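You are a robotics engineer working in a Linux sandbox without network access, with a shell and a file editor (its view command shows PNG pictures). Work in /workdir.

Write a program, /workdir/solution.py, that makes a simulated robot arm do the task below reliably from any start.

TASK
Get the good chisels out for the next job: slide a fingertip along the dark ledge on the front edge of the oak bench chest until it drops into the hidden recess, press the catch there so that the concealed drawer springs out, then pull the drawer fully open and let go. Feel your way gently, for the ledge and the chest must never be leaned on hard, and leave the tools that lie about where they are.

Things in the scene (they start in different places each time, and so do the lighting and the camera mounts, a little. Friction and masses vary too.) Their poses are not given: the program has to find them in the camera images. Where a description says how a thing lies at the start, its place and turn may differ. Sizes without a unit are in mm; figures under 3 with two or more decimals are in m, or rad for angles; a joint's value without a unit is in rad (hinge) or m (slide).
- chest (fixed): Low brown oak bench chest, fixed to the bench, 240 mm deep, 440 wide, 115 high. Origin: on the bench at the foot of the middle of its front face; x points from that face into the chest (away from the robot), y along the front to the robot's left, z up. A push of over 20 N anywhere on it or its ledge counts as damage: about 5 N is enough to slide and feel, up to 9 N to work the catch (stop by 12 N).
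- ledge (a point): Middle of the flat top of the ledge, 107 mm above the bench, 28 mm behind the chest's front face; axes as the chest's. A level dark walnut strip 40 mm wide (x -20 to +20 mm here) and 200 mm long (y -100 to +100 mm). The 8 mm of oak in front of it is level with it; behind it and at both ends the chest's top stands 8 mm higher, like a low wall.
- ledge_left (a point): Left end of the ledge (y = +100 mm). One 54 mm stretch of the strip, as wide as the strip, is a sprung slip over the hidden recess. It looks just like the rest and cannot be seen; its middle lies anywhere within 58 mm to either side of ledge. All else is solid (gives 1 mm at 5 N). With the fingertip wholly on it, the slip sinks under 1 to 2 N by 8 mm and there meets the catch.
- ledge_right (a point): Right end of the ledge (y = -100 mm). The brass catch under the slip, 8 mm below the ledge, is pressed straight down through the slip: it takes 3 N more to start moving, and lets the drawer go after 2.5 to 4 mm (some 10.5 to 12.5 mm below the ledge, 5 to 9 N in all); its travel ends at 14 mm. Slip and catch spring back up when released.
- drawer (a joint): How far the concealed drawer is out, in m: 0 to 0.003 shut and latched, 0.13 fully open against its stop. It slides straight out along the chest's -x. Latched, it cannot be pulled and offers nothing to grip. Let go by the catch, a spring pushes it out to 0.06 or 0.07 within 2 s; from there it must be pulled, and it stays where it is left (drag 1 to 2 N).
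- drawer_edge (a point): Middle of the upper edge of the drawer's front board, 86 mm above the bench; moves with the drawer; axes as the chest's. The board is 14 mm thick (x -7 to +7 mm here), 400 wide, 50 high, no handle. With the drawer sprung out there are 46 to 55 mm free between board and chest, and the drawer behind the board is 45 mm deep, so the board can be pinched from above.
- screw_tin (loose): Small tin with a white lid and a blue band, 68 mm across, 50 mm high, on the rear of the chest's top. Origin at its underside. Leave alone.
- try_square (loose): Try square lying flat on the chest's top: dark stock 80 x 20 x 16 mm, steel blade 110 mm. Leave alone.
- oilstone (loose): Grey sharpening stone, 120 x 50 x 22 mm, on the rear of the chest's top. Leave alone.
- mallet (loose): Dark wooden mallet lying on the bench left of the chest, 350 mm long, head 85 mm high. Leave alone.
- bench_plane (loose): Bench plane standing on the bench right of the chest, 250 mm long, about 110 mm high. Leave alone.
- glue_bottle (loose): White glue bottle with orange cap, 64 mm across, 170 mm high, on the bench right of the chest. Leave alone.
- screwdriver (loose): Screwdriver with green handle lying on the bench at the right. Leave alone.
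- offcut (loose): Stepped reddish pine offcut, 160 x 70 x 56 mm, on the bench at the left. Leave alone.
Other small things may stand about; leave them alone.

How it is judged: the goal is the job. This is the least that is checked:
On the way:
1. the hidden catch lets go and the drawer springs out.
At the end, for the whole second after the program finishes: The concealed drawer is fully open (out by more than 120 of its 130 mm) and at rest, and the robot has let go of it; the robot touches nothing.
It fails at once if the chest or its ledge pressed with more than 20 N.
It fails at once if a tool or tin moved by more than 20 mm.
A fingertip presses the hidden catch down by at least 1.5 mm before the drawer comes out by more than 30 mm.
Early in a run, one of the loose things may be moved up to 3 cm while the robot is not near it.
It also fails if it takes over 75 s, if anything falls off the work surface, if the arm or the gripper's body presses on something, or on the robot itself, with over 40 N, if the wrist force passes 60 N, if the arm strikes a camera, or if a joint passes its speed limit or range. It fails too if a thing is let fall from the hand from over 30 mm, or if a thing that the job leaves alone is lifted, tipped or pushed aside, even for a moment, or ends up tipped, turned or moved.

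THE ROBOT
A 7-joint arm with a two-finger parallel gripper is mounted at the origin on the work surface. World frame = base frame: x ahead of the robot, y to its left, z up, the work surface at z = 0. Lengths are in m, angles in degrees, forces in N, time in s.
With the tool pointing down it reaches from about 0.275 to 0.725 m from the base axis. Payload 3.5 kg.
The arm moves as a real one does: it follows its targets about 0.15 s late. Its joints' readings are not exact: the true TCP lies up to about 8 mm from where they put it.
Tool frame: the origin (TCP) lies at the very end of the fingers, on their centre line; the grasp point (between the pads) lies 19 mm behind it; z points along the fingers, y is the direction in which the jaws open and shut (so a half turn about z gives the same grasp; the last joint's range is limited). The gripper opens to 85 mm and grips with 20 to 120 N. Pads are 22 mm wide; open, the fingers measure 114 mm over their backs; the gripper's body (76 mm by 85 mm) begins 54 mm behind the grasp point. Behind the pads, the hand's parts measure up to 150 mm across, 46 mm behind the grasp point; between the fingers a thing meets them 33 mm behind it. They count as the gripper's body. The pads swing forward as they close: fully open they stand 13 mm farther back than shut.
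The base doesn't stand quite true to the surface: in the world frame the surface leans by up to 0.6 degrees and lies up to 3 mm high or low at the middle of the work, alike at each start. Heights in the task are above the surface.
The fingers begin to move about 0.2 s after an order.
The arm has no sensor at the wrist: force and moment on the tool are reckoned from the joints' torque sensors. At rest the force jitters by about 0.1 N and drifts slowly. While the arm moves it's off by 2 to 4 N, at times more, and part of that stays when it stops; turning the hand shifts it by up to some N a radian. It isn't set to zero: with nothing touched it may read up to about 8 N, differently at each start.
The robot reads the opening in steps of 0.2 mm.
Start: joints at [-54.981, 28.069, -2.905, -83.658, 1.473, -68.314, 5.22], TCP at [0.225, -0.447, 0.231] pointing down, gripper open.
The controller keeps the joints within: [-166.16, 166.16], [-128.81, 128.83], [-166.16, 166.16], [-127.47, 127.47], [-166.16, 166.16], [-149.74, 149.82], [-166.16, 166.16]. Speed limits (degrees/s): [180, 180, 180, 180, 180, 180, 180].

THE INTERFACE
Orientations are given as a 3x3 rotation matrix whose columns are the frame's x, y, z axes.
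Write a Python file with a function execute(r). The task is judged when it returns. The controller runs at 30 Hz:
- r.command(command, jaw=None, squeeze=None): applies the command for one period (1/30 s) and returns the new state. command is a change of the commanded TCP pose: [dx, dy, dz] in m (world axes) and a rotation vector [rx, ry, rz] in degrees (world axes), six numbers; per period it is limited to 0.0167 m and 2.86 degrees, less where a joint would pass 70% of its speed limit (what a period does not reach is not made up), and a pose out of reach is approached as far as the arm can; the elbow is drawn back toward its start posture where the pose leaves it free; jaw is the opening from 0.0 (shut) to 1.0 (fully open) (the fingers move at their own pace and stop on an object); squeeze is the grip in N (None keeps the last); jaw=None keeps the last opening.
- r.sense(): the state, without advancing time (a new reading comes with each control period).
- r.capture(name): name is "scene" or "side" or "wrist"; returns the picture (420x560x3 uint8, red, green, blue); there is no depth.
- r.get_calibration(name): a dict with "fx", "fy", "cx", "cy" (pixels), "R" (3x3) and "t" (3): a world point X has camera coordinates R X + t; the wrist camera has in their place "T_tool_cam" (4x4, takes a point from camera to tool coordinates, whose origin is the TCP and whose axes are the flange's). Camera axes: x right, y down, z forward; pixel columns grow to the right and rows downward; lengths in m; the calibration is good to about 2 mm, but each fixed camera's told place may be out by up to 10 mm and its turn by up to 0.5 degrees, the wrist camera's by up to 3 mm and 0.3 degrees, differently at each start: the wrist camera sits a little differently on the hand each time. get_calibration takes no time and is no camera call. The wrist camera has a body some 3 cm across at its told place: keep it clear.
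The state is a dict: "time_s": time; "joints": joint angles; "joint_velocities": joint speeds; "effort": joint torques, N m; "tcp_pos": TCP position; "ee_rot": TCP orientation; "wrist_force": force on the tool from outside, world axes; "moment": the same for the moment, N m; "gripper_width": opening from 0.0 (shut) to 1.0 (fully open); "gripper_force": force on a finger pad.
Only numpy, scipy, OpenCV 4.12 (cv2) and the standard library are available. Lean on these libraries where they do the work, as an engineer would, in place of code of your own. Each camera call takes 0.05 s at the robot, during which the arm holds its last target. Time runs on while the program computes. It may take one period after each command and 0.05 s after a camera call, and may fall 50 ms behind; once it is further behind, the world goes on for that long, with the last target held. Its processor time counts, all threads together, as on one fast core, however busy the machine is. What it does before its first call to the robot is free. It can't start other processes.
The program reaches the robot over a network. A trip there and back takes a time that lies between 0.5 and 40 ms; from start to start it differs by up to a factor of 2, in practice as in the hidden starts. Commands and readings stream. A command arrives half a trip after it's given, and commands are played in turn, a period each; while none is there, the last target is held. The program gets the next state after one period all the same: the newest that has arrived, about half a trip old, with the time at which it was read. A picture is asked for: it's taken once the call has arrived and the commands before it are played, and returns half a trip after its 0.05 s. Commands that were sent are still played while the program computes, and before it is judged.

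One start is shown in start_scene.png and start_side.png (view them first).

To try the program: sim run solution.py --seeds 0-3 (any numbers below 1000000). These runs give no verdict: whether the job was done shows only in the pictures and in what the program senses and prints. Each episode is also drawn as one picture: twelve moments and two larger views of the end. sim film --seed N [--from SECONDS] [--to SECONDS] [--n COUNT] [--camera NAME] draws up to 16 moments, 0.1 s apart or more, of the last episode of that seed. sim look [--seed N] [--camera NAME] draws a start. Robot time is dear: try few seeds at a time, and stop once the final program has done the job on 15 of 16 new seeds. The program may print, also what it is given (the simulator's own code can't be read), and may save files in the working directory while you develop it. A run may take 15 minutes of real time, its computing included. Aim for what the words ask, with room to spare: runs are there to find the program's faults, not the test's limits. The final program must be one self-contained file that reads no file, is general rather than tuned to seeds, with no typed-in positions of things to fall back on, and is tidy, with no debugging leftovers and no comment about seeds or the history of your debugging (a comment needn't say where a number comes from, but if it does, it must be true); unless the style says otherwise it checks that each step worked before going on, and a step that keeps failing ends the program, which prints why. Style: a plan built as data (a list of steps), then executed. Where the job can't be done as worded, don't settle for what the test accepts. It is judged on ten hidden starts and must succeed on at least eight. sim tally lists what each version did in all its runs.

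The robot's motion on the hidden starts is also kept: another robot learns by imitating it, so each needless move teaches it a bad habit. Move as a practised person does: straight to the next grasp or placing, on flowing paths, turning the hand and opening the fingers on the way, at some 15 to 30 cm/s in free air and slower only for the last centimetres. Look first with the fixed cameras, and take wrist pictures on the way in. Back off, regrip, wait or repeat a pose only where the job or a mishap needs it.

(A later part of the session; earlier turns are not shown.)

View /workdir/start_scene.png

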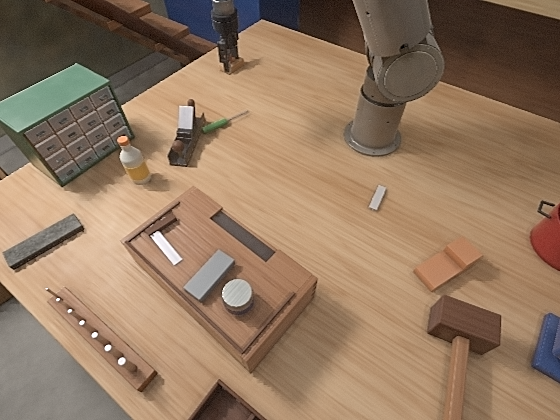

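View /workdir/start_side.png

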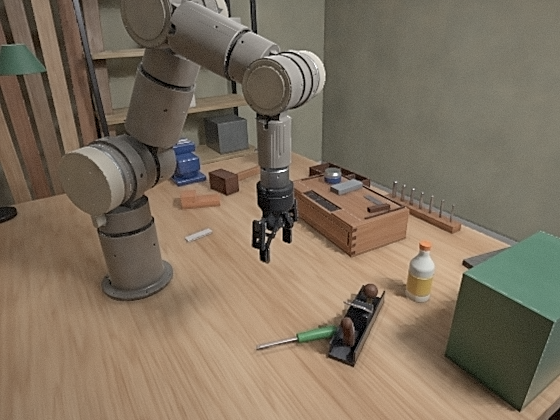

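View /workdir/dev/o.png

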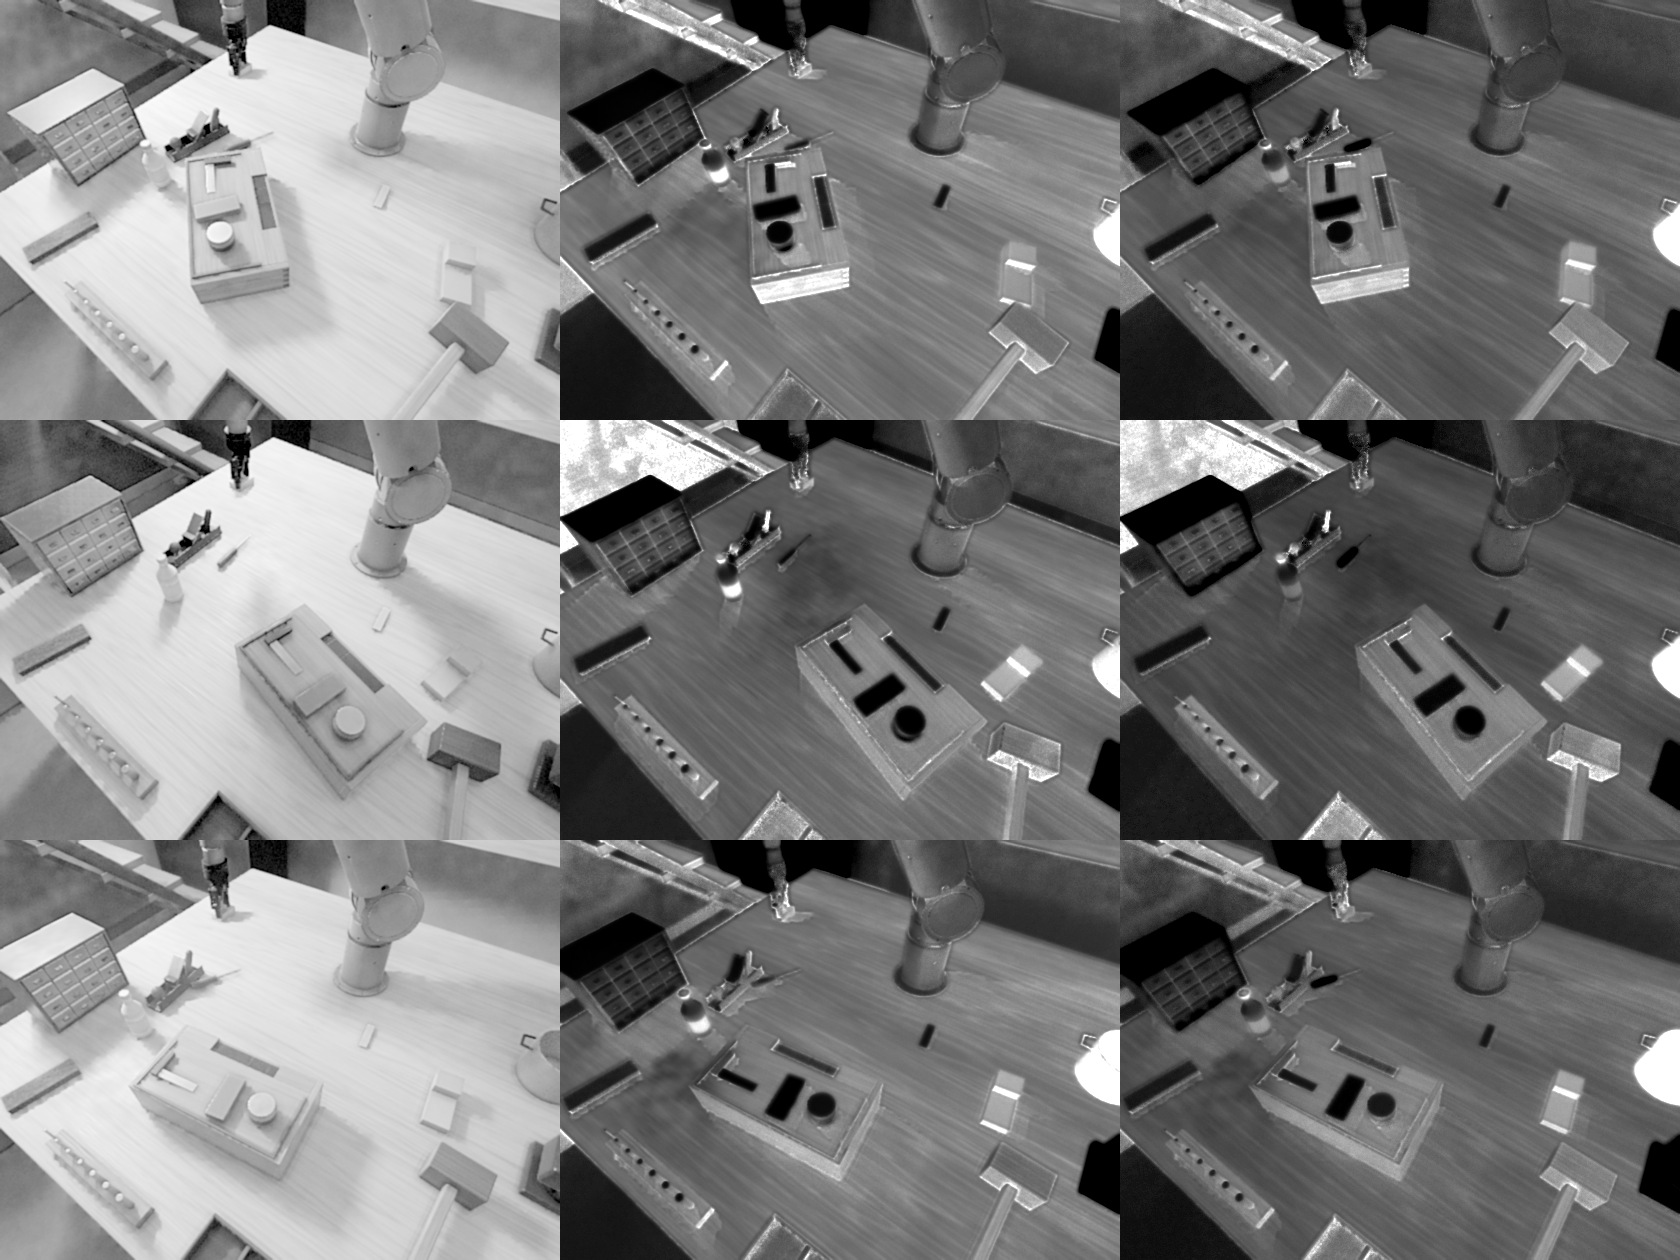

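```bash
cd /workdir; cat > dev/percep.py <<'E'
import numpy as np, cv2
from scipy.spatial.transform import Rotation
LEDGE_Z=0.107
def rot_z(a):
    c,s=np.cos(a),np.sin(a); return np.array([[c,-s,0],[s,c,0],[0,0,1.]])
def proj_matrix(cal,R,t):
    K=np.array([[cal['fx'],0,cal['cx']],[0,cal['fy'],cal['cy']],[0,0,1]])
    return K@np.c_[R,t]
def search(img,P):
    f=cv2.GaussianBlur(img,(0,0),0.8).astype(np.float32)+4
    feat=np.dstack([np.log(f[...,0]),np.clip(np.log(f[...,0]/f[...,2]),0,1),np.ones(f.shape[:2],np.float32)])
    cell=0.004;n=240;res=[]
    def box(im,x,y,w,h):
        return np.roll(cv2.blur(im,(w,h)),(-y,-x),(0,1))
    u,v=np.meshgrid(np.arange(n),np.arange(n))
    for yaw in np.radians(np.arange(-66,67,4)):
        Rz=rot_z(yaw)
        o=np.array([0.58,0,LEDGE_Z])-Rz@np.array([n/2*cell,n/2*cell,0])
        A=np.vstack([np.c_[Rz[:,0]*cell,Rz[:,1]*cell,o],[0,0,1]])
        top=cv2.warpPerspective(feat,P@A,(n,n),flags=cv2.INTER_LINEAR|cv2.WARP_INVERSE_MAP)
        def contrast(f):
            inner=np.maximum.reduce([box(f,0,y,7,15) for y in(-16,0,16)])
            ring=np.minimum.reduce([box(f,8,-12,5,25),box(f,8,12,5,25),box(f,0,-31,7,9),box(f,0,31,7,9),box(f,-7,0,3,47)])
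            return np.maximum(ring-inner,0)
        sc=np.sqrt(contrast(top[...,0].copy())*contrast(top[...,1].copy()))
        X=A[0,0]*u+A[0,1]*v+A[0,2];Y=A[1,0]*u+A[1,1]*v+A[1,2]
        rr=np.hypot(X,Y)
        sc[(rr<0.33)|(rr>0.8)|(box(top[...,2].copy(),10,0,35,80)<0.99)]=0
        i=np.unravel_index(sc.argmax(),sc.shape)
        res.append((sc[i],X[i],Y[i],yaw))
        sc[np.hypot(X-X[i],Y-Y[i])<0.08]=-9
        i=np.unravel_index(sc.argmax(),sc.shape)
        res.append((sc[i],X[i],Y[i],yaw))
    return sorted(res,reverse=True)
E
cat > dev/t1.py <<'E'
import pickle,glob,time,sys; sys.path.insert(0,'dev')
from percep import *
for f in sorted(glob.glob('dev/start*.pkl')):
    d=pickle.load(open(f,'rb'));c=d['scene_cal'];t=time.time()
    res=search(d['scene'],proj_matrix(c,c['R'],c['t']));b=res[0]
    sec=[x for x in res if np.hypot(x[1]-b[1],x[2]-b[2])>0.08][0]
    print(np.round(b,3),np.round(sec,3),time.time()-t)
E
python3 dev/t1.py
cat > dev/rec.py <<'E'

import pickle as _p, os as _os
class _Rec:
    def __init__(s,r): s.r=r; s.log=[]; s.pics=[]
    def command(s,c,jaw=None,squeeze=None):
        st=s.r.command(c,jaw=jaw,squeeze=squeeze); s.log.append((np.array(c,float),jaw,st)); return st
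    def sense(s): return s.r.sense()
    def capture(s,n):
        a=s.r.sense(); im=s.r.capture(n); s.pics.append((n,im,a,s.r.sense(),len(s.log))); return im
    def get_calibration(s,n): return s.r.get_calibration(n)
_ex=execute
def execute(r):
    R=_Rec(r); s0=r.sense()
    try: _ex(R)
    finally:
        cal={n:r.get_calibration(n) for n in('scene','side','wrist')}
        name='/workdir/dev/logs/%s_%d.pkl'%(_TAG,int(abs(cal['scene']['t'][0])*1e7)%100000)
        print('log',name)
        _p.dump(dict(s0=s0,log=R.log,pics=R.pics,cal=cal),open(name,'wb'))
E
mkdir -p dev/logs
cat > dev/run.sh <<'E'
#!/bin/bash
# usage: run.sh tag seeds files...
tag=$1; seeds=$2; shift 2
cat "$@" > dev/_$tag.py; echo "_TAG='$tag'" >> dev/_$tag.py; cat dev/rec.py >> dev/_$tag.py
sim run dev/_$tag.py --seeds $seeds
E
chmod +x dev/run.sh
cat > dev/e1.py <<'E'
def execute(r):
    c=r.get_calibration('scene')
    b=search(r.capture('scene'),proj_matrix(c,c['R'],c['t']))[0]
    Rc=rot_z(b[3]); o=np.array([b[1],b[2],LEDGE_Z])
    s=r.sense(); P=[s['tcp_pos'].copy(),s['ee_rot'].copy()]
    Rt=Rc@np.array([[0,-1,0],[-1,0,0],[0,0,-1.]])
    def go(p,T,jaw=None,lin=False):
        p=o+Rc@np.array(p); n=int(T*30); d=p-P[0]; rv=Rotation.from_matrix(Rt@P[1].T).as_rotvec(degrees=True)
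        u=np.linspace(0,1,n+1); w=u if lin else u**3*(10-15*u+6*u*u)
        for k in np.diff(w): r.command(np.r_[d*k,rv*k],jaw=jaw)
        P[:]=p,Rt
    def wait(T,jaw=None):
        for _ in range(int(T*30)): r.command(np.zeros(6),jaw=jaw)
    go([0,-0.08,0.10],2.5,0.0); wait(.6); r.capture('wrist')
    go([0,-0.08,0.05],.8); wait(.6); r.capture('wrist')
    go([0,-0.08,0.025],2.5,lin=True); wait(1); r.capture('wrist')
    go([0,0.06,0.025],4.5,lin=True); wait(1); r.capture('wrist')
    for k in range(2):
        go([0,0.06,0.027],.5,lin=True); wait(.5)
        go([0,0.06,0.025],.5,lin=True); wait(.5)
    go([-0.08,0.0,0.04],1,0.45); wait(.6); r.capture('wrist');r.capture('side');r.capture('scene')
    go([-0.15,0.0,0.04],2,lin=True); wait(1)
E
dev/run.sh e1 0-1 dev/percep.py dev/e1.py
```

```text
[ 0.406  0.553 -0.084 -0.733] [ 0.027  0.552 -0.467 -0.454] 0.16157221794128418
[ 0.344  0.628 -0.114  0.035] [ 0.067  0.439 -0.476 -0.803] 0.16687512397766113
[ 0.372  0.682 -0.005  0.314] [ 0.     0.857 -0.557  1.152] 0.1843433380126953
[ 0.29   0.596 -0.013  0.244] [ 0.     0.857 -0.557  1.152] 0.16122198104858398
[ 0.349  0.514  0.165 -0.244] [ 0.     0.857 -0.557  1.152] 0.17280817031860352
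[ 0.285  0.553  0.041 -0.035] [ 0.     0.857 -0.557  1.152] 0.17281079292297363
[ 0.311  0.596 -0.075  0.105] [ 0.     0.857 -0.557  1.152] 0.19064593315124512
[0.332 0.621 0.044 0.175] [ 0.     0.857 -0.557  1.152] 0.1879565715789795
seed 0: ran (24.1 s, 0.08 s of it while the program computed)
  peaks (forces smoothed over 0.04 s; joint_speed as a share of its limit): {'wrist_N': 0.84, 'joint_speed': 0.31}
  printed:
    log /workdir/dev/logs/e1_72920.pkl
seed 1: ran (24.07 s, 0.12 s of it while the program computed)
  peaks (forces smoothed over 0.04 s; joint_speed as a share of its limit): {'wrist_N': 0.93, 'joint_speed': 0.33}
  printed:
    log /workdir/dev/logs/e1_46346.pkl
seed 0 drawn, picture: /workdir/pics/film_10_0.png
seed 1 drawn, picture: /workdir/pics/film_10_1.png
2 run
```

```bash
cd /workdir; python3 -c "import matplotlib; print(matplotlib.__version__)"; cat > dev/pics.py <<'E'
import pickle,sys,cv2,numpy as np
ims=[]
for f in sys.argv[1:]:
    ims+=[p[1][:,:,::-1] for p in pickle.load(open(f,'rb'))['pics'] if p[0]=='wrist']
while len(ims)%3: ims.append(ims[0]*0)
cv2.imwrite('dev/o.png',np.vstack([np.hstack(ims[i:i+3]) for i in range(0,len(ims),3)]))
E
python3 dev/pics.py dev/logs/e1*
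```

View /workdir/dev/o.png

View /workdir/pics/film_10_0.png

```text
Traceback (most recent call last):
  File "<string>", line 1, in <module>
    import matplotlib; print(matplotlib.__version__)
    ^^^^^^^^^^^^^^^^^
ModuleNotFoundError: No module named 'matplotlib'
```

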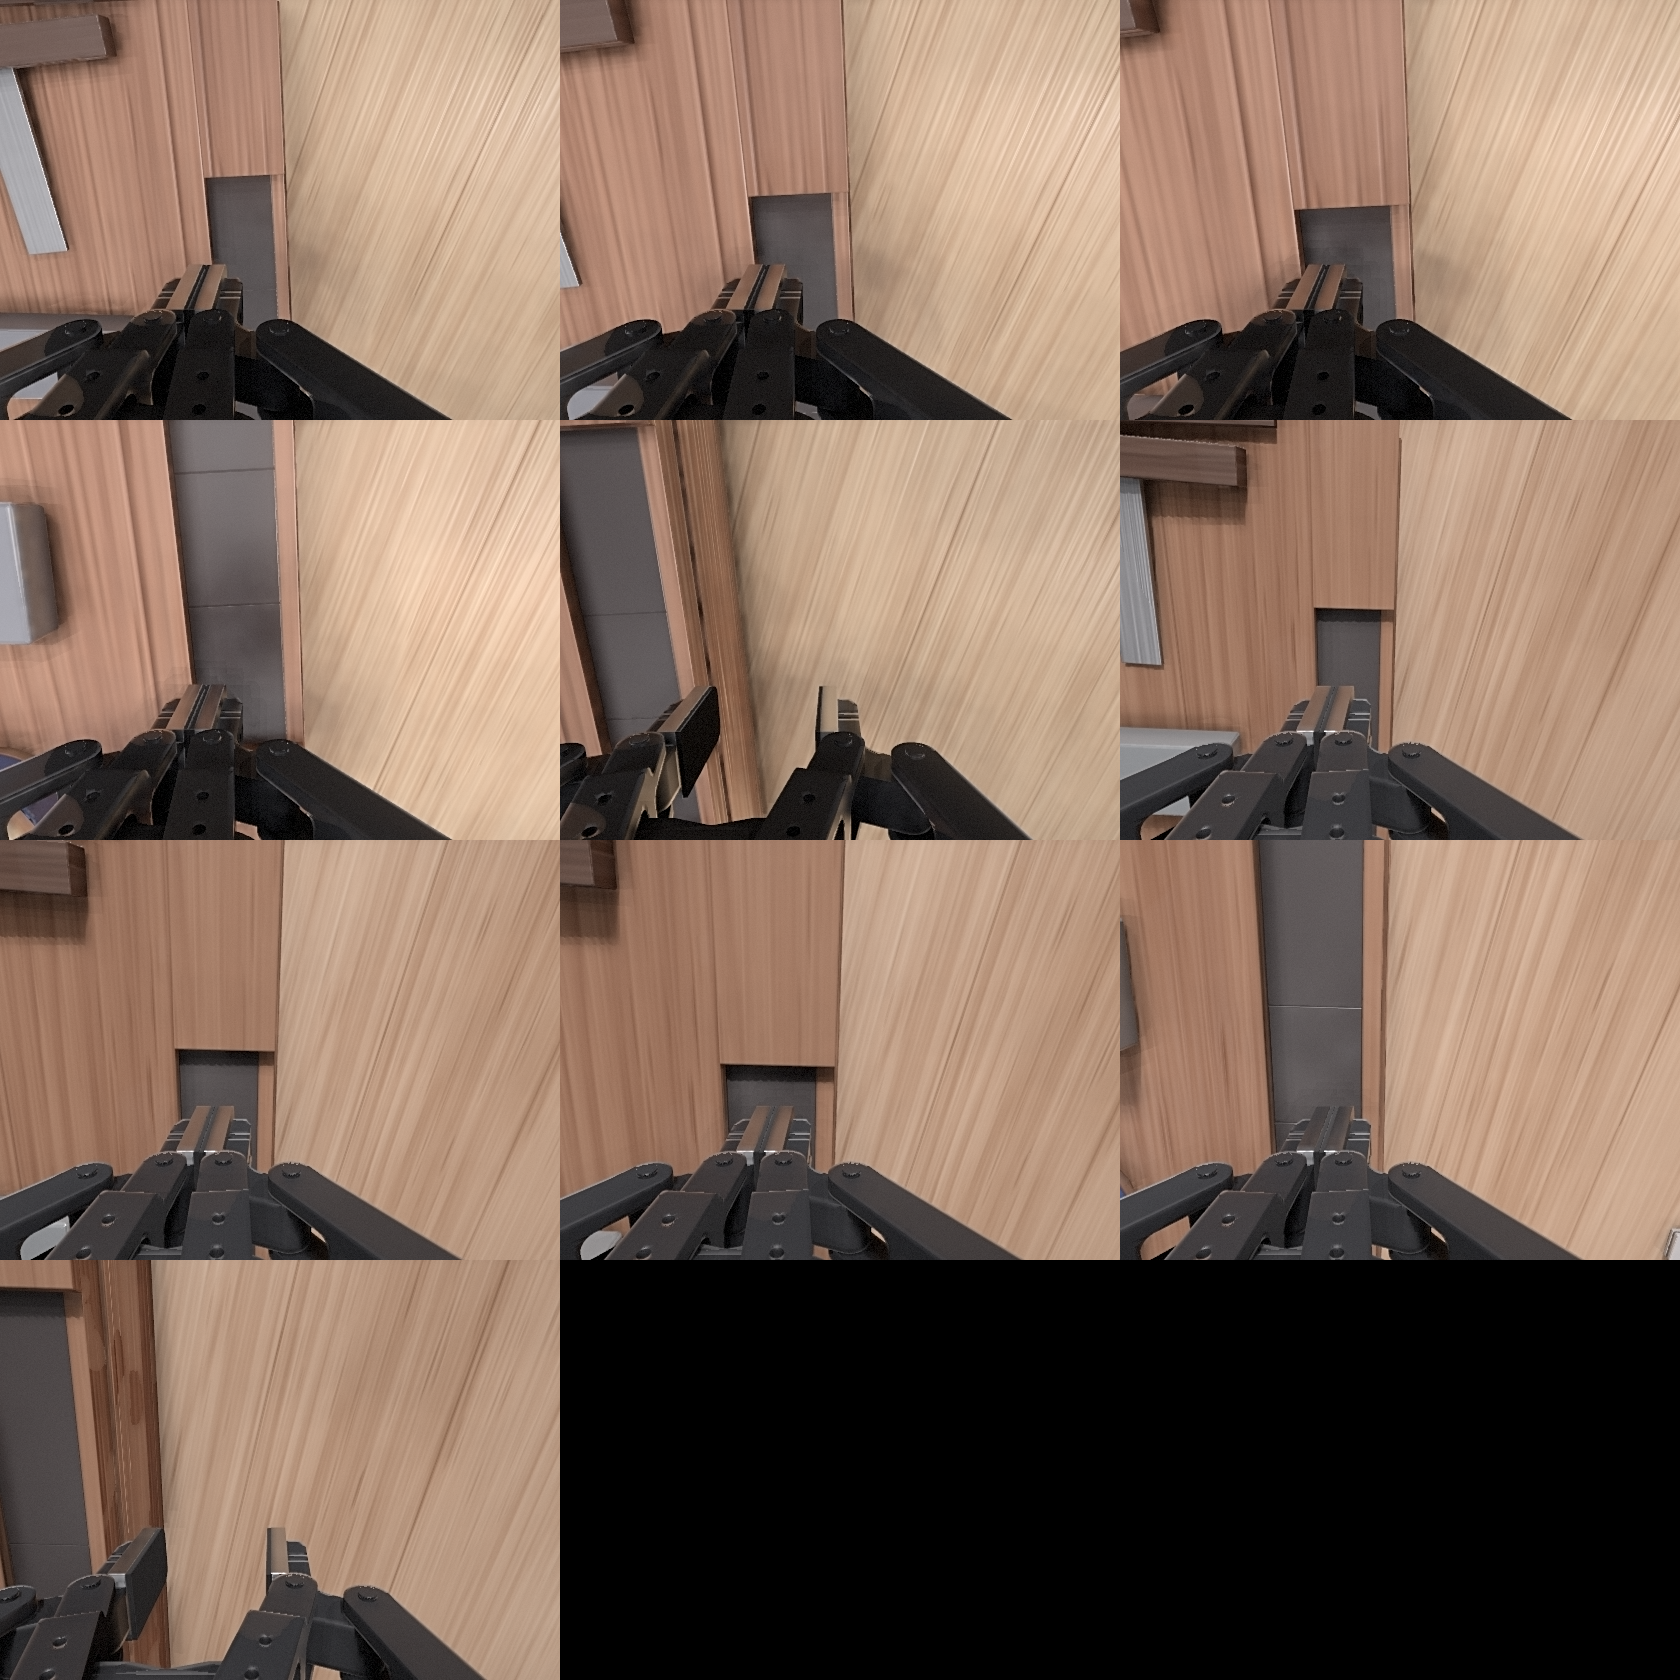

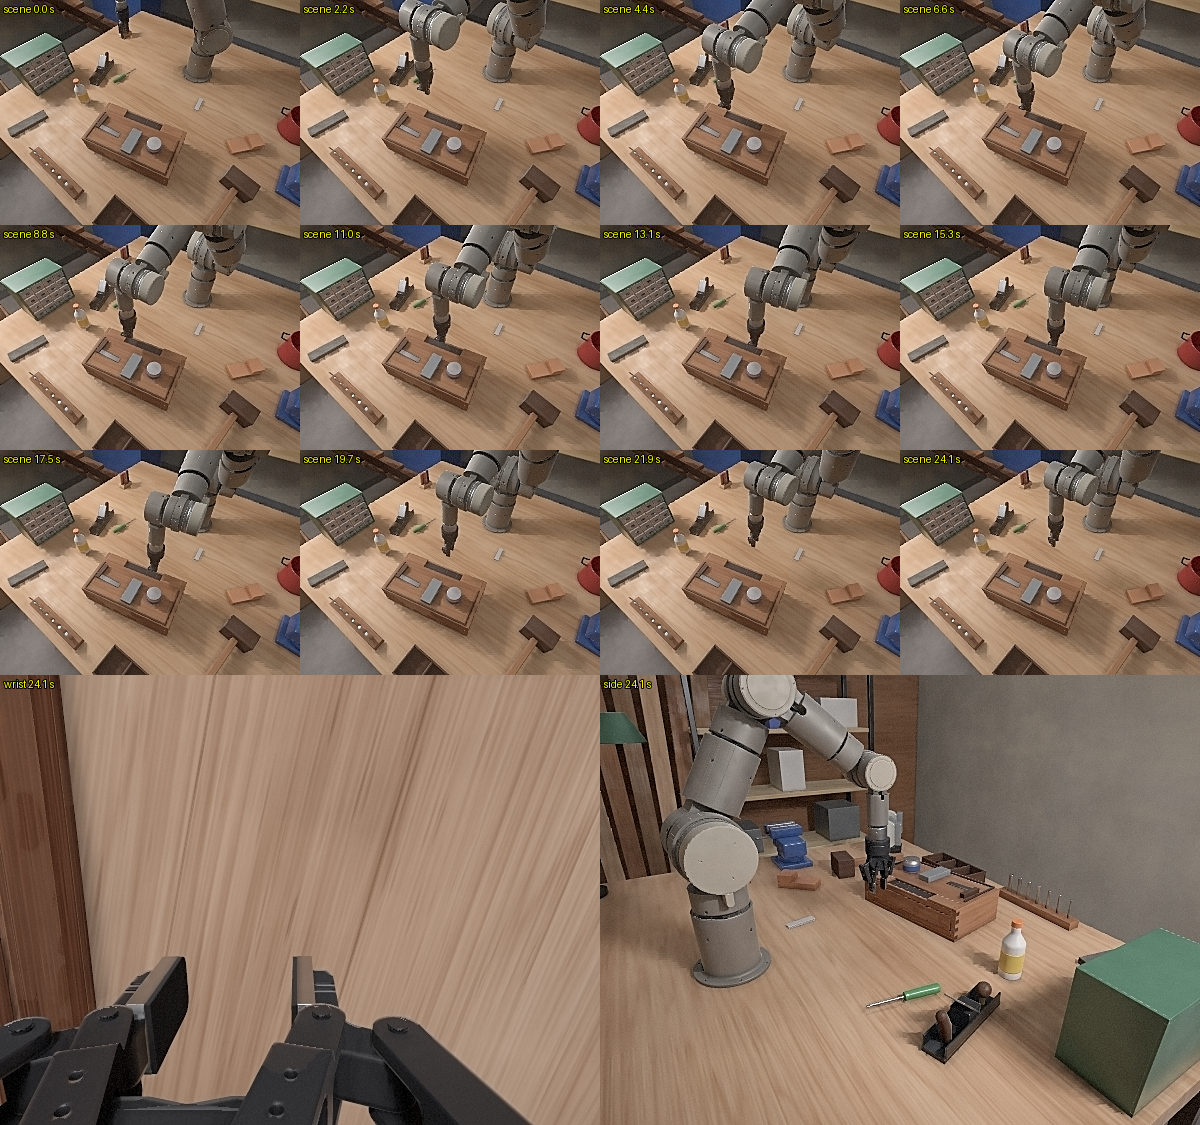

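```bash
cd /workdir; cat > dev/plot.py <<'E'
import cv2,numpy as np,pickle
COL=[(0,0,220),(0,150,0),(220,0,0),(0,150,200),(180,0,180),(150,150,0),(0,0,0)]
def panel(t,Y,title,W=900,H=230):
    Y=np.asarray(Y).reshape(len(t),-1); im=np.full((H,W,3),255,np.uint8)
    lo,hi=np.nanmin(Y),np.nanmax(Y); hi+=1e-6; m=(hi-lo)*.05; lo-=m;hi+=m
    X=lambda x:(50+(x-t[0])/(t[-1]-t[0])*(W-55)); V=lambda y:(H-15-(y-lo)/(hi-lo)*(H-20))
    st=10**np.floor(np.log10((hi-lo)/2.5)); st*= 2 if (hi-lo)/st>12 else 1
    for y in np.arange(np.ceil(lo/st)*st,hi,st):
        cv2.line(im,(50,int(V(y))),(W,int(V(y))),(225,)*3); cv2.putText(im,'%.4g'%round(y,6),(2,int(V(y))+4),0,.38,(0,0,0))
    for x in np.arange(np.ceil(t[0]),t[-1]):
        cv2.line(im,(int(X(x)),0),(int(X(x)),H-15),(225,)*3); cv2.putText(im,'%d'%x,(int(X(x))-5,H-3),0,.38,(0,0,0))
    for k in range(Y.shape[1]): cv2.polylines(im,[np.c_[X(t)*8,V(Y[:,k])*8].astype(np.int32)],False,COL[k%7],1,cv2.LINE_AA,3)
    cv2.putText(im,title,(60,14),0,.5,(0,0,0)); return im
def load(f):
    d=pickle.load(open(f,'rb')); L=d['log']
    for k in L[0][2]: d[k]=np.array([l[2][k] for l in L])
    d['cmd']=d['s0']['tcp_pos']+np.cumsum([l[0][:3] for l in L],0); return d
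E
cat > dev/p1.py <<'E'
import sys; sys.path.insert(0,'dev')
from plot import *
cols=[]
for f in sys.argv[1:]:
    d=load(f);t=d['time_s']
    cols.append(np.vstack([panel(t,d['wrist_force'],'F'),panel(t,d['moment'],'M'),panel(t,np.clip(d['joint_velocities'],-4,4),'qd'),panel(t,np.clip((d['tcp_pos']-d['cmd'])*1e3,-6,6),'pos-cmd'),panel(t,d['tcp_pos'][:,2]*1e3,'z'),panel(t,d['gripper_width']*85,'w')]))
    print(d['s0']['time_s'],[(p[0],round(p[2]['time_s'],3),round(p[3]['time_s'],3),round(t[min(p[4],len(t)-1)],3)) for p in d['pics']])
cv2.imwrite('dev/o.png',np.hstack(cols))
E
python3 dev/p1.py dev/logs/e1*
```

View /workdir/dev/o.png

```text
0.0 [('scene', 0.0, 0.058, np.float64(0.208)), ('wrist', 3.275, 3.342, np.float64(3.375)), ('wrist', 4.742, 4.817, np.float64(4.85)), ('wrist', 8.317, 8.383, np.float64(8.417)), ('wrist', 13.883, 13.95, np.float64(13.983)), ('wrist', 19.55, 19.617, np.float64(19.783)), ('side', 19.617, 19.683, np.float64(19.783)), ('scene', 19.683, 19.75, np.float64(19.783))]
0.0 [('scene', 0.0, 0.067, np.float64(0.183)), ('wrist', 3.25, 3.325, np.float64(3.358)), ('wrist', 4.725, 4.8, np.float64(4.833)), ('wrist', 8.3, 8.383, np.float64(8.417)), ('wrist', 13.883, 13.958, np.float64(13.992)), ('wrist', 19.558, 19.633, np.float64(19.808)), ('side', 19.633, 19.708, np.float64(19.808)), ('scene', 19.708, 19.775, np.float64(19.808))]
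```

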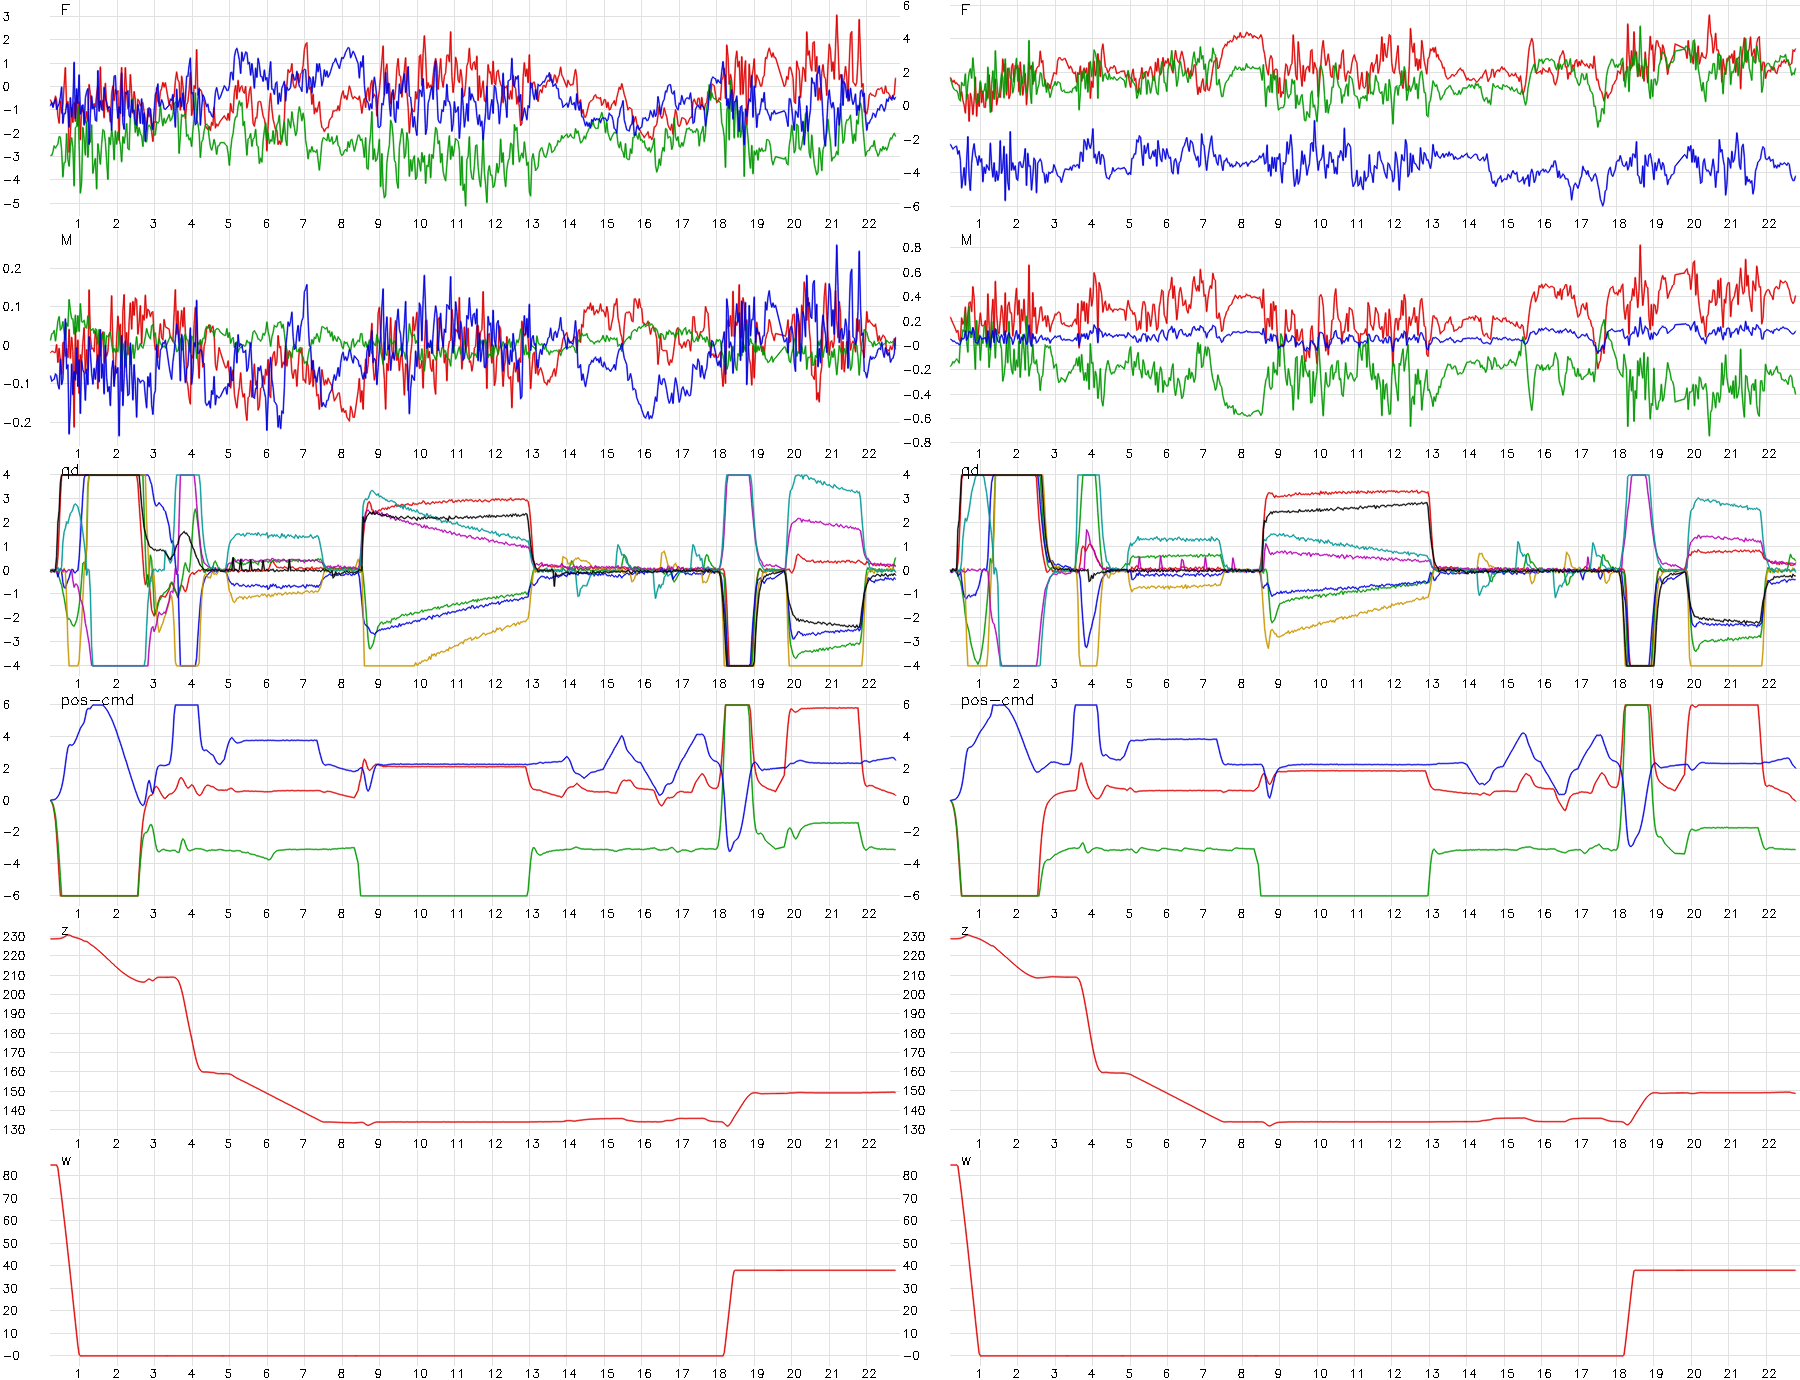

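```bash
cd /workdir; cat > dev/p2.py <<'E'
import sys,glob; sys.path.insert(0,'dev')
from plot import *
rows=[]
for f in sorted(glob.glob('dev/logs/e1*')):
    d=load(f)
    im=d['pics'][1][1]; c=im[150:290,170:310].astype(np.float32)+4
    g=lambda a:cv2.cvtColor(np.clip(a,0,255).astype(np.uint8),cv2.COLOR_GRAY2BGR)
    rows.append(cv2.resize(np.hstack([im[150:290,170:310,::-1],g(np.log(c[...,0]/c[...,2])*300),g((c[...,0]-c[...,2])*3)]),None,fx=4,fy=4,interpolation=cv2.INTER_NEAREST))
    cal=d['cal']['wrist'];T=np.linalg.inv(cal['T_tool_cam']);p=T@[0.011,0,0,1]
    print(p[0]/p[2]*cal['fx']+cal['cx']-170,p[1]/p[2]*cal['fy']+cal['cy']-150, cal['T_tool_cam'][:3,3])
cv2.imwrite('dev/o.png',np.vstack(rows))
E
python3 dev/p2.py
```

View /workdir/dev/o.png

```text
42.908400249563954 109.22805145284872 [ 0.06785976  0.02297577 -0.14132985]
42.8984521932972 109.22672671840473 [ 0.06785938  0.02297956 -0.14133023]
```

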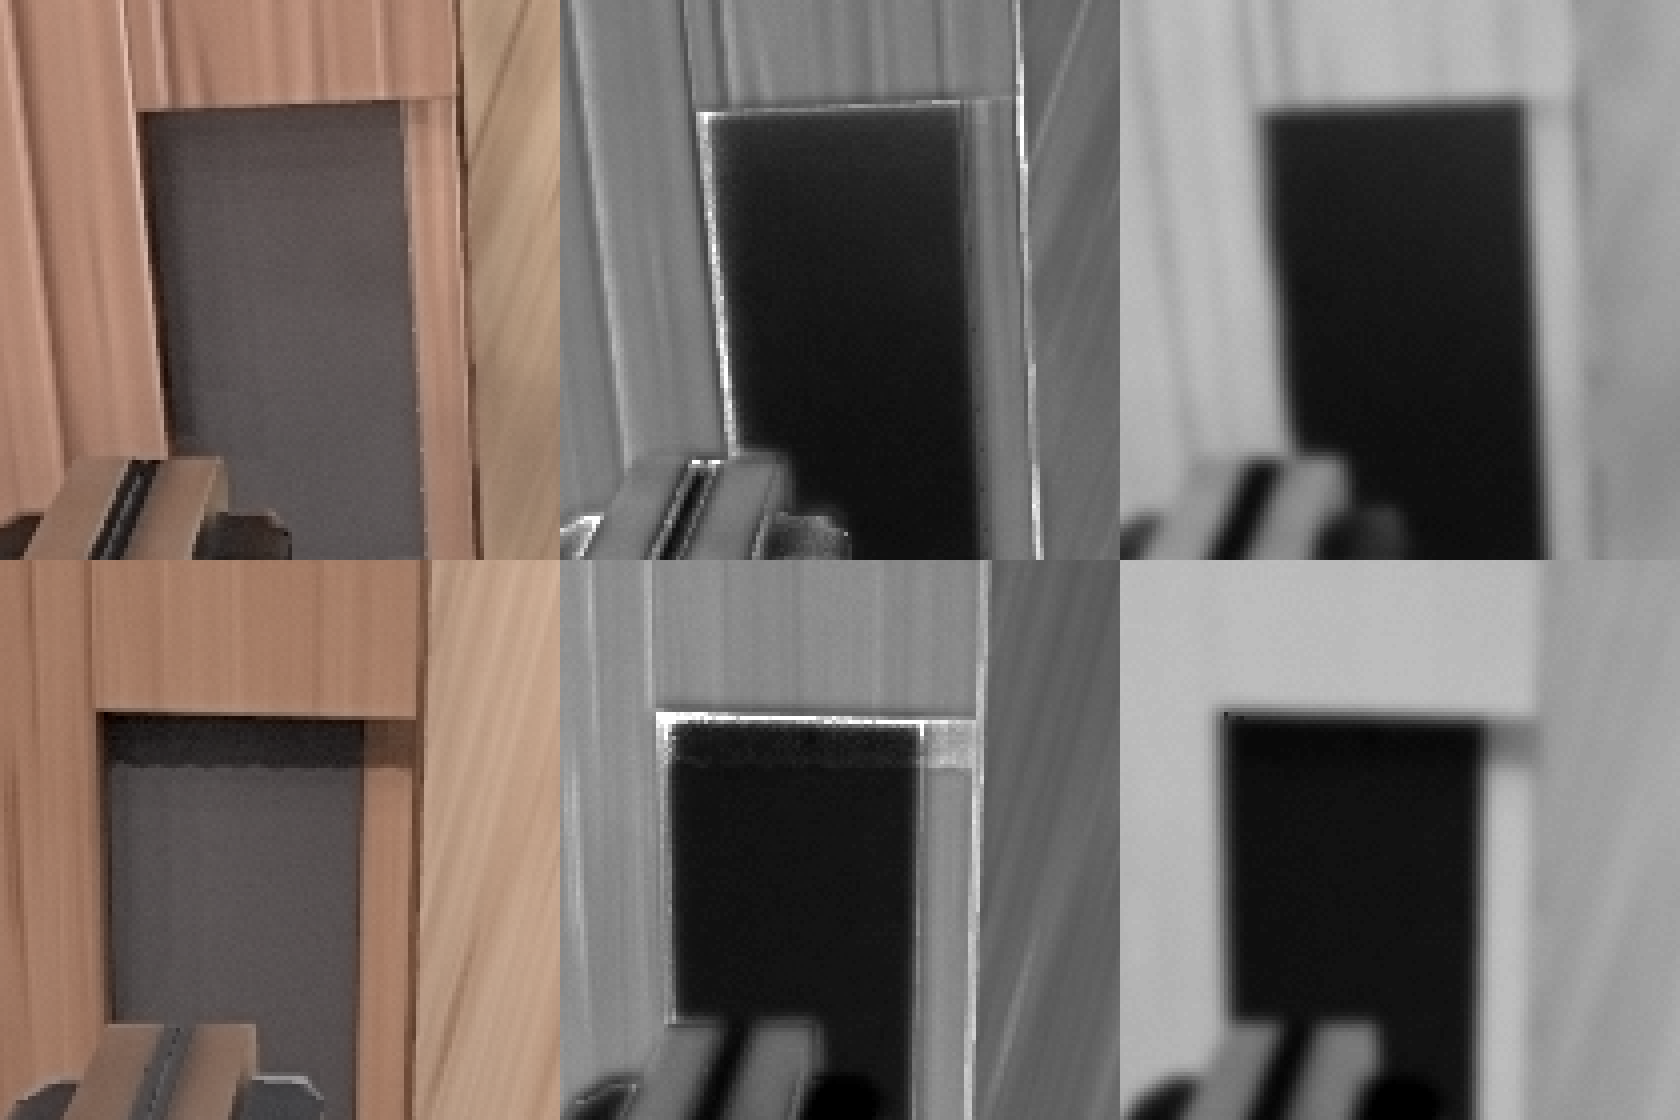

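```bash
cd /workdir; cat > solution.py <<'E'
"""Feel along the chest's ledge for the hidden catch, press it and pull the drawer open.

All places are given in the ledge frame: origin in the middle of the ledge's top,
x into the chest, y along the ledge to the left, z up. Units are m, s and N.
"""
from collections import deque

import cv2
import numpy as np
from scipy.interpolate import BPoly
from scipy.ndimage import gaussian_filter1d, map_coordinates
from scipy.optimize import least_squares
from scipy.spatial.transform import Rotation

DT = 1 / 30
LAG_PERIODS = 5                 # the arm follows its targets this much late
START_TARGET = (0.225, -0.447, 0.231)
JAW_SPAN = 0.085
PAD_WIDTH = 0.022
# Hand in the ledge frame: pointing down, jaws across the ledge, camera to the right.
HAND = np.array([[0.0, -1, 0], [-1, 0, 0], [0, 0, -1]])

LEDGE_HEIGHT = 0.107
LEDGE_HALF_WIDTH = 0.020
LEDGE_HALF_LENGTH = 0.100
WALL = 0.008
FRONT_X = -0.028
BOARD_THICKNESS = 0.014
BOARD_SHUT_X = FRONT_X + BOARD_THICKNESS / 2
BOARD_TOP_Z = 0.086 - LEDGE_HEIGHT
DRAWER_TRAVEL = 0.130

TRACK_X = -0.002                # keeps the fingers' backs off the wall behind the ledge
SLIDE_FROM, SLIDE_TO = -0.079, 0.072
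SLIDE_SPEED = 0.035
FEEL_FORCE = 4.5
PRESS_DEPTH = 0.0132
PRESS_LIMIT = 10.5
GRIP_OPENING = 0.040
GRIP_DEPTH = 0.020


class StepFailed(Exception):
    pass


def rot_z(angle):
    return Rotation.from_euler("z", angle).as_matrix()


class Frame:
    """An upright frame: pose is (x, y, z, yaw) in the world."""

    def __init__(self, pose):
        self.pose = np.array(pose, float)
        self.origin, self.rot = self.pose[:3], rot_z(self.pose[3])

    def world(self, point):
        return np.asarray(point) @ self.rot.T + self.origin

    def local(self, point):
        return (np.asarray(point) - self.origin) @ self.rot


# ---------------------------------------------------------------- vision

class View:
    """A picture with the pose of the camera that took it."""

    def __init__(self, image, cal, rot, trans, rows=None):
        self.image = image.astype(np.float32)
        self.rows = rows or image.shape[0]      # the hand hides what lies below
        self.centre = -rot.T @ trans
        intrinsics = np.array([[cal["fx"], 0, cal["cx"]], [0, cal["fy"], cal["cy"]], [0, 0, 1]])
        self.matrix = intrinsics @ np.c_[rot, trans]
        self.redness = self.image[..., 0] - self.image[..., 2]

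    def project(self, points):
        p = points @ self.matrix[:, :3].T + self.matrix[:, 3]
        return p[..., :2] / p[..., 2:]

    def sample(self, channel, points):
        """Values of a channel at world points, NaN where they are out of sight."""
        uv = self.project(points)
        return map_coordinates(channel[:self.rows], [uv[..., 1], uv[..., 0]], order=1, cval=np.nan)


def search_ledge(view):
    """Rough pose and score of the best dark, grey strip that has oak all round it."""
    cell, size = 0.004, 240
    rgb = cv2.GaussianBlur(view.image, (0, 0), 0.8) + 4
    layers = np.dstack([np.log(rgb[..., 0]), np.clip(np.log(rgb[..., 0] / rgb[..., 2]), 0, 1),
                        np.ones_like(rgb[..., 0])])

    def mean(layer, x, y, width, length):
        return np.roll(cv2.blur(layer, (width, length)), (-y, -x), (0, 1))

    def contrast(layer):
        strip = np.maximum.reduce([mean(layer, 0, y, 7, 15) for y in (-16, 0, 16)])
        oak = np.minimum.reduce([mean(layer, *box) for box in (
            (8, -12, 5, 25), (8, 12, 5, 25), (0, -31, 7, 9), (0, 31, 7, 9), (-7, 0, 3, 47))])
        return np.maximum(oak - strip, 0)

    u, v = np.meshgrid(np.arange(size), np.arange(size))
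    best_score, best_pose = 0.0, None
    for yaw in np.radians(np.arange(-66, 67, 4)):
        axes = rot_z(yaw)[:, :2] * cell
        corner = np.array([0.55, 0, LEDGE_HEIGHT]) - axes.sum(axis=1) * size / 2
        grid = np.vstack([np.c_[axes, corner], [0, 0, 1]])
        bright, red, seen = cv2.split(cv2.warpPerspective(
            layers, view.matrix @ grid, (size, size), flags=cv2.INTER_LINEAR | cv2.WARP_INVERSE_MAP))
        x, y = (grid[k, 0] * u + grid[k, 1] * v + grid[k, 2] for k in (0, 1))
        possible = (np.abs(np.hypot(x, y) - 0.55) < 0.25) & (mean(seen, 10, 0, 35, 80) > 0.99)
        score = np.sqrt(contrast(bright) * contrast(red)) * possible
        k = np.unravel_index(score.argmax(), score.shape)
        if score[k] > best_score:
            best_score, best_pose = score[k], (x[k], y[k], LEDGE_HEIGHT, yaw)
    return best_pose, best_score


def ledge_outline(eye):
    """Points on the ledge's outline as seen from eye, their outward normals and their sides."""
    w, l = LEDGE_HALF_WIDTH, LEDGE_HALF_LENGTH
    along, across = np.linspace(-l + 0.005, l - 0.005, 64), np.linspace(-w + 0.005, w - 0.005, 12)

    def wall(hides_ledge):
        return WALL if hides_ledge else WALL / 2

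    sides = [([(-w, y, 0) for y in along], (-1, 0, 0)),
             ([(w, y, wall(eye[0] > w)) for y in along], (1, 0, 0)),
             ([(x, -l, wall(eye[1] < -l)) for x in across], (0, -1, 0)),
             ([(x, l, wall(eye[1] > l)) for x in across], (0, 1, 0))]
    counts = [len(points) for points, _ in sides]
    return (np.vstack([points for points, _ in sides]),
            np.repeat([normal for _, normal in sides], counts, axis=0), np.repeat(range(4), counts))


def fit_ledge(view, prior, spread, reach):
    """Fit the outline to the grey-to-oak edges within reach of the prior; None if it is not there."""
    frame = prior
    for span in (reach, 0.005):
        points, normals, sides = ledge_outline(frame.local(view.centre))
        offsets = np.arange(-span, span, 0.00025)
        probes = frame.world(points[:, None] + normals[:, None] * offsets[:, None])
        rise = gaussian_filter1d(view.sample(view.redness, probes), 3, order=1, axis=1)
        rise = np.nan_to_num(rise, nan=-1.0)
        peak = rise.argmax(axis=1)
        strength = rise.max(axis=1)
        good = strength > 0.4 * np.percentile(strength[strength > 0], 80) if strength.max() > 0 else strength > 0
        if min(np.sum(good & (sides == side)) for side in range(3)) < 5:
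            return None
        seen = view.project(probes[np.arange(len(peak)), peak][good])
        points, normals = points[good], normals[good]
        across = view.project(frame.world(points + np.cross(normals, (0, 0, 0.001)))) - view.project(frame.world(points))
        across = across[:, ::-1] * (1, -1) / np.linalg.norm(across, axis=1, keepdims=True)

        def misfit(change):
            pixels = view.project(Frame(prior.pose + change * spread).world(points))
            return np.r_[np.sum((pixels - seen) * across, axis=1), change]

        fit = least_squares(misfit, (frame.pose - prior.pose) / spread, loss="soft_l1")
        frame = Frame(prior.pose + fit.x * spread)
    return frame if np.median(np.abs(fit.fun)) < 1.0 else None
E
cat > dev/t2.py <<'E'
import sys,glob,time; sys.path[:0]=['dev','.']
from plot import *
from solution import *
np.set_printoptions(precision=1,suppress=True)
def show(p): return np.r_[p[:3]*1e3,np.degrees(p[3])]
for f in sorted(glob.glob('dev/logs/e1*')):
    d=load(f);c=d['cal']['scene']
    v=View(d['pics'][0][1],c,c['R'],c['t']);p,s=search_ledge(v);t=time.time()
    L=fit_ledge(v,Frame(p),np.array([.02,.02,1e-4,.1]),0.012);print(show(np.array(p)),s,show(L.pose),time.time()-t)
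    for n,im,a,b,k in d['pics'][1:5]:
        c=d['cal']['wrist'];T=np.eye(4);T[:3,:3]=a['ee_rot'];T[:3,3]=a['tcp_pos'];T=np.linalg.inv(T@c['T_tool_cam'])
        t=time.time();W=fit_ledge(View(im,c,T[:3,:3],T[:3,3],250),L,np.array([.02,.02,.01,.01]),0.025)
        print('  ',W and show(W.pose),W and 1e3*W.world([0,-.08,0]),time.time()-t)
E
python3 dev/t2.py
```

```text
[682.8  -7.3 107.   18. ] 0.3746545 [684.3  -5.1 107.   20.6] 0.009956121444702148
   [679.2 -15.9 107.6  20.6] [707.3 -90.8 107.6] 0.014096260070800781
   [679.1 -15.7 107.2  20.6] [707.3 -90.5 107.2] 0.009844779968261719
   None None 0.0030341148376464844
   None None 0.0031366348266601562
[594.6 -13.6 107.   14. ] 0.28878632 [596.1  -9.  107.   11.9] 0.009928703308105469
   [604.  -13.1 107.8  12. ] [620.7 -91.3 107.8] 0.012038707733154297
   None None 0.004627704620361328
   None None 0.0048406124114990234
   None None 0.00452423095703125
```

```bash
cd /workdir; sed -i 's/l - 0.005, 64)/l - 0.005, 128)/' solution.py; python3 dev/t2.py; cp solution.py dev/vision.py; cat > dev/e2.py <<'E'
def execute(r):
    c=r.get_calibration('scene')
    v=View(r.capture('scene'),c,c['R'],c['t']);p,s=search_ledge(v)
    L=[fit_ledge(v,Frame(p),np.array([.02,.02,1e-4,.1]),0.012)]
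    s=r.sense(); yaw0=np.arctan2(s['ee_rot'][1,0],s['ee_rot'][0,0])
    P=np.r_[START_TARGET,yaw0+np.pi/2]
    def step(q,jaw=None):
        q=np.r_[L[0].world(q),L[0].pose[3]] if len(q)==3 else q
        d=q-P; P[:]=q
        return r.command(np.r_[d[:3],0,0,np.degrees(d[3])],jaw=jaw,squeeze=20)
    def go(p,T,jaw=None,lin=False):
        p=np.r_[L[0].world(p),L[0].pose[3]]; n=int(T*30); a=P.copy()
        u=np.linspace(0,1,n+1)[1:]; w=u if lin else u**3*(10-15*u+6*u*u)
        for k in w: step(a+(p-a)*k,jaw)
    def wait(T,jaw=None):
        return np.mean([step(P.copy(),jaw)['wrist_force'] for _ in range(int(T*30))],0)
    go([0,-0.08,0.08],2.5,0.0); wait(.4); a=r.sense(); im=r.capture('wrist')
    c=r.get_calibration('wrist');T=np.eye(4);T[:3,:3]=a['ee_rot'];T[:3,3]=a['tcp_pos'];T=np.linalg.inv(T@c['T_tool_cam'])
    L[0]=fit_ledge(View(im,c,T[:3,:3],T[:3,3],250),L[0],np.array([.02,.02,.01,.01]),0.025)
    print('FRAME',list(L[0].pose))
    go([-.002,-0.079,0.015],1)
    q=np.array([-.002,-.079,.015]); F=[]
    for k in range(100):
        q[2]-=0.012*DT; s=step(q); F.append(s['wrist_force'][2])
        if k==12: f0=np.mean(F)
        if k>12 and np.mean(F[-2:])-f0>3: break
    zc=L[0].local(s['tcp_pos'])[2]; print('contact',zc,f0)
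    q[2]=zc-0.001; wait(0.01); step(q); wait(.6)
    f=4.5;k=0
    while q[1]<0.072:
        k+=1
        s=step(q); f+=0.5*(s['wrist_force'][2]-f0-f)
        q[1]+=0.03*DT*min(1,k/15); q[2]+=0.0012*(f-4.5)*DT
        z=L[0].local(s['tcp_pos'])[2]
        if z<zc-0.0045: break
    print('drop',q,z)
    while q[2]>zc-0.014:
        q[2]-=0.006*DT; s=step(q)
        if s['wrist_force'][2]-f0>11: break
    for k in range(6):
        r.capture('wrist'); wait(.25)
    go(q+[0,0,0.035],.7)
    go([-0.086,0,0.02],1,0.47); r.capture('wrist')
    go([-0.086,0,-0.041],1); wait(.2); r.capture('wrist'); wait(.8,0.0)
    go([-0.135,0,-0.041],1)
    q=np.array([-0.135,0,-0.041]);F=[]
    for k in range(90):
        q[0]-=0.012*DT; s=step(q); F.append(s['wrist_force']@L[0].rot[:,0])
        if k==12: f0=np.mean(F)
        if k>12 and np.mean(F[-2:])-f0>4: break
    print('stop',L[0].local(s['tcp_pos']))
    q[0]=L[0].local(s['tcp_pos'])[0]; step(q); wait(.3); wait(.5,.47); go(q+[0,0,.07],.8);r.capture('wrist')
E
dev/run.sh e2 0-1 dev/vision.py dev/e2.py
```

```text
[682.8  -7.3 107.   18. ] 0.3746545 [684.3  -5.1 107.   20.6] 0.01150965690612793
   [679.2 -15.9 107.9  20.6] [707.3 -90.8 107.9] 0.01590108871459961
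   [679.2 -15.8 107.8  20.6] [707.3 -90.7 107.8] 0.01313328742980957
   None None 0.0046427249908447266
   None None 0.004908084869384766
[594.6 -13.6 107.   14. ] 0.28878632 [596.1  -9.  107.   11.9] 0.01026606559753418
   [603.9 -13.1 107.6  12.1] [620.7 -91.3 107.6] 0.01776123046875
   [603.7 -12.7 106.7  12.1] [620.5 -90.9 106.7] 0.014892578125
   None None 0.007047414779663086
   None None 0.006895780563354492
seed 0: ran (25.11 s, 0.16 s of it while the program computed)
  peaks (forces smoothed over 0.04 s; joint_speed as a share of its limit): {'wrist_N': 17.82, 'joint_speed': 0.32}
  printed:
    numpy/_core/fromnumeric.py:3860: RuntimeWarning: Mean of empty slice.
      return _methods._mean(a, axis=axis, dtype=dtype,
    numpy/_core/_methods.py:144: RuntimeWarning: invalid value encountered in scalar divide
      ret = ret.dtype.type(ret / rcount)
    FRAME [np.float64(0.6035359277258048), np.float64(-0.012943303945089546), np.float64(0.10722700768067794), np.float64(0.21600513866898205)]
    contact -0.0012119383704945336 -3.150021341169594
    drop [-0.002       0.063      -0.00713537] -0.005794776104969479
    stop [-0.16936845  0.00036363 -0.04068763]
    log /workdir/dev/logs/e2_72920.pkl
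seed 1: ran (23.83 s, 0.22 s of it while the program computed)
  peaks (forces smoothed over 0.04 s; joint_speed as a share of its limit): {'wrist_N': 13.63, 'joint_speed': 0.32}
  printed:
    numpy/_core/fromnumeric.py:3860: RuntimeWarning: Mean of empty slice.
      return _methods._mean(a, axis=axis, dtype=dtype,
    numpy/_core/_methods.py:144: RuntimeWarning: invalid value encountered in scalar divide
      ret = ret.dtype.type(ret / rcount)
    FRAME [np.float64(0.6788496937064745), np.float64(-0.015460197906696036), np.float64(0.10593106759310059), np.float64(0.3633081527439899)]
    contact 0.00014522230092628432 -0.44716490558528144
    drop [-0.002       0.024      -0.00565643] -0.004417254081286071
    stop [-0.16938858  0.00041834 -0.04067481]
    log /workdir/dev/logs/e2_46346.pkl
seed 0 drawn, picture: /workdir/pics/film_12_0.png
seed 1 drawn, picture: /workdir/pics/film_12_1.png
2 run
```

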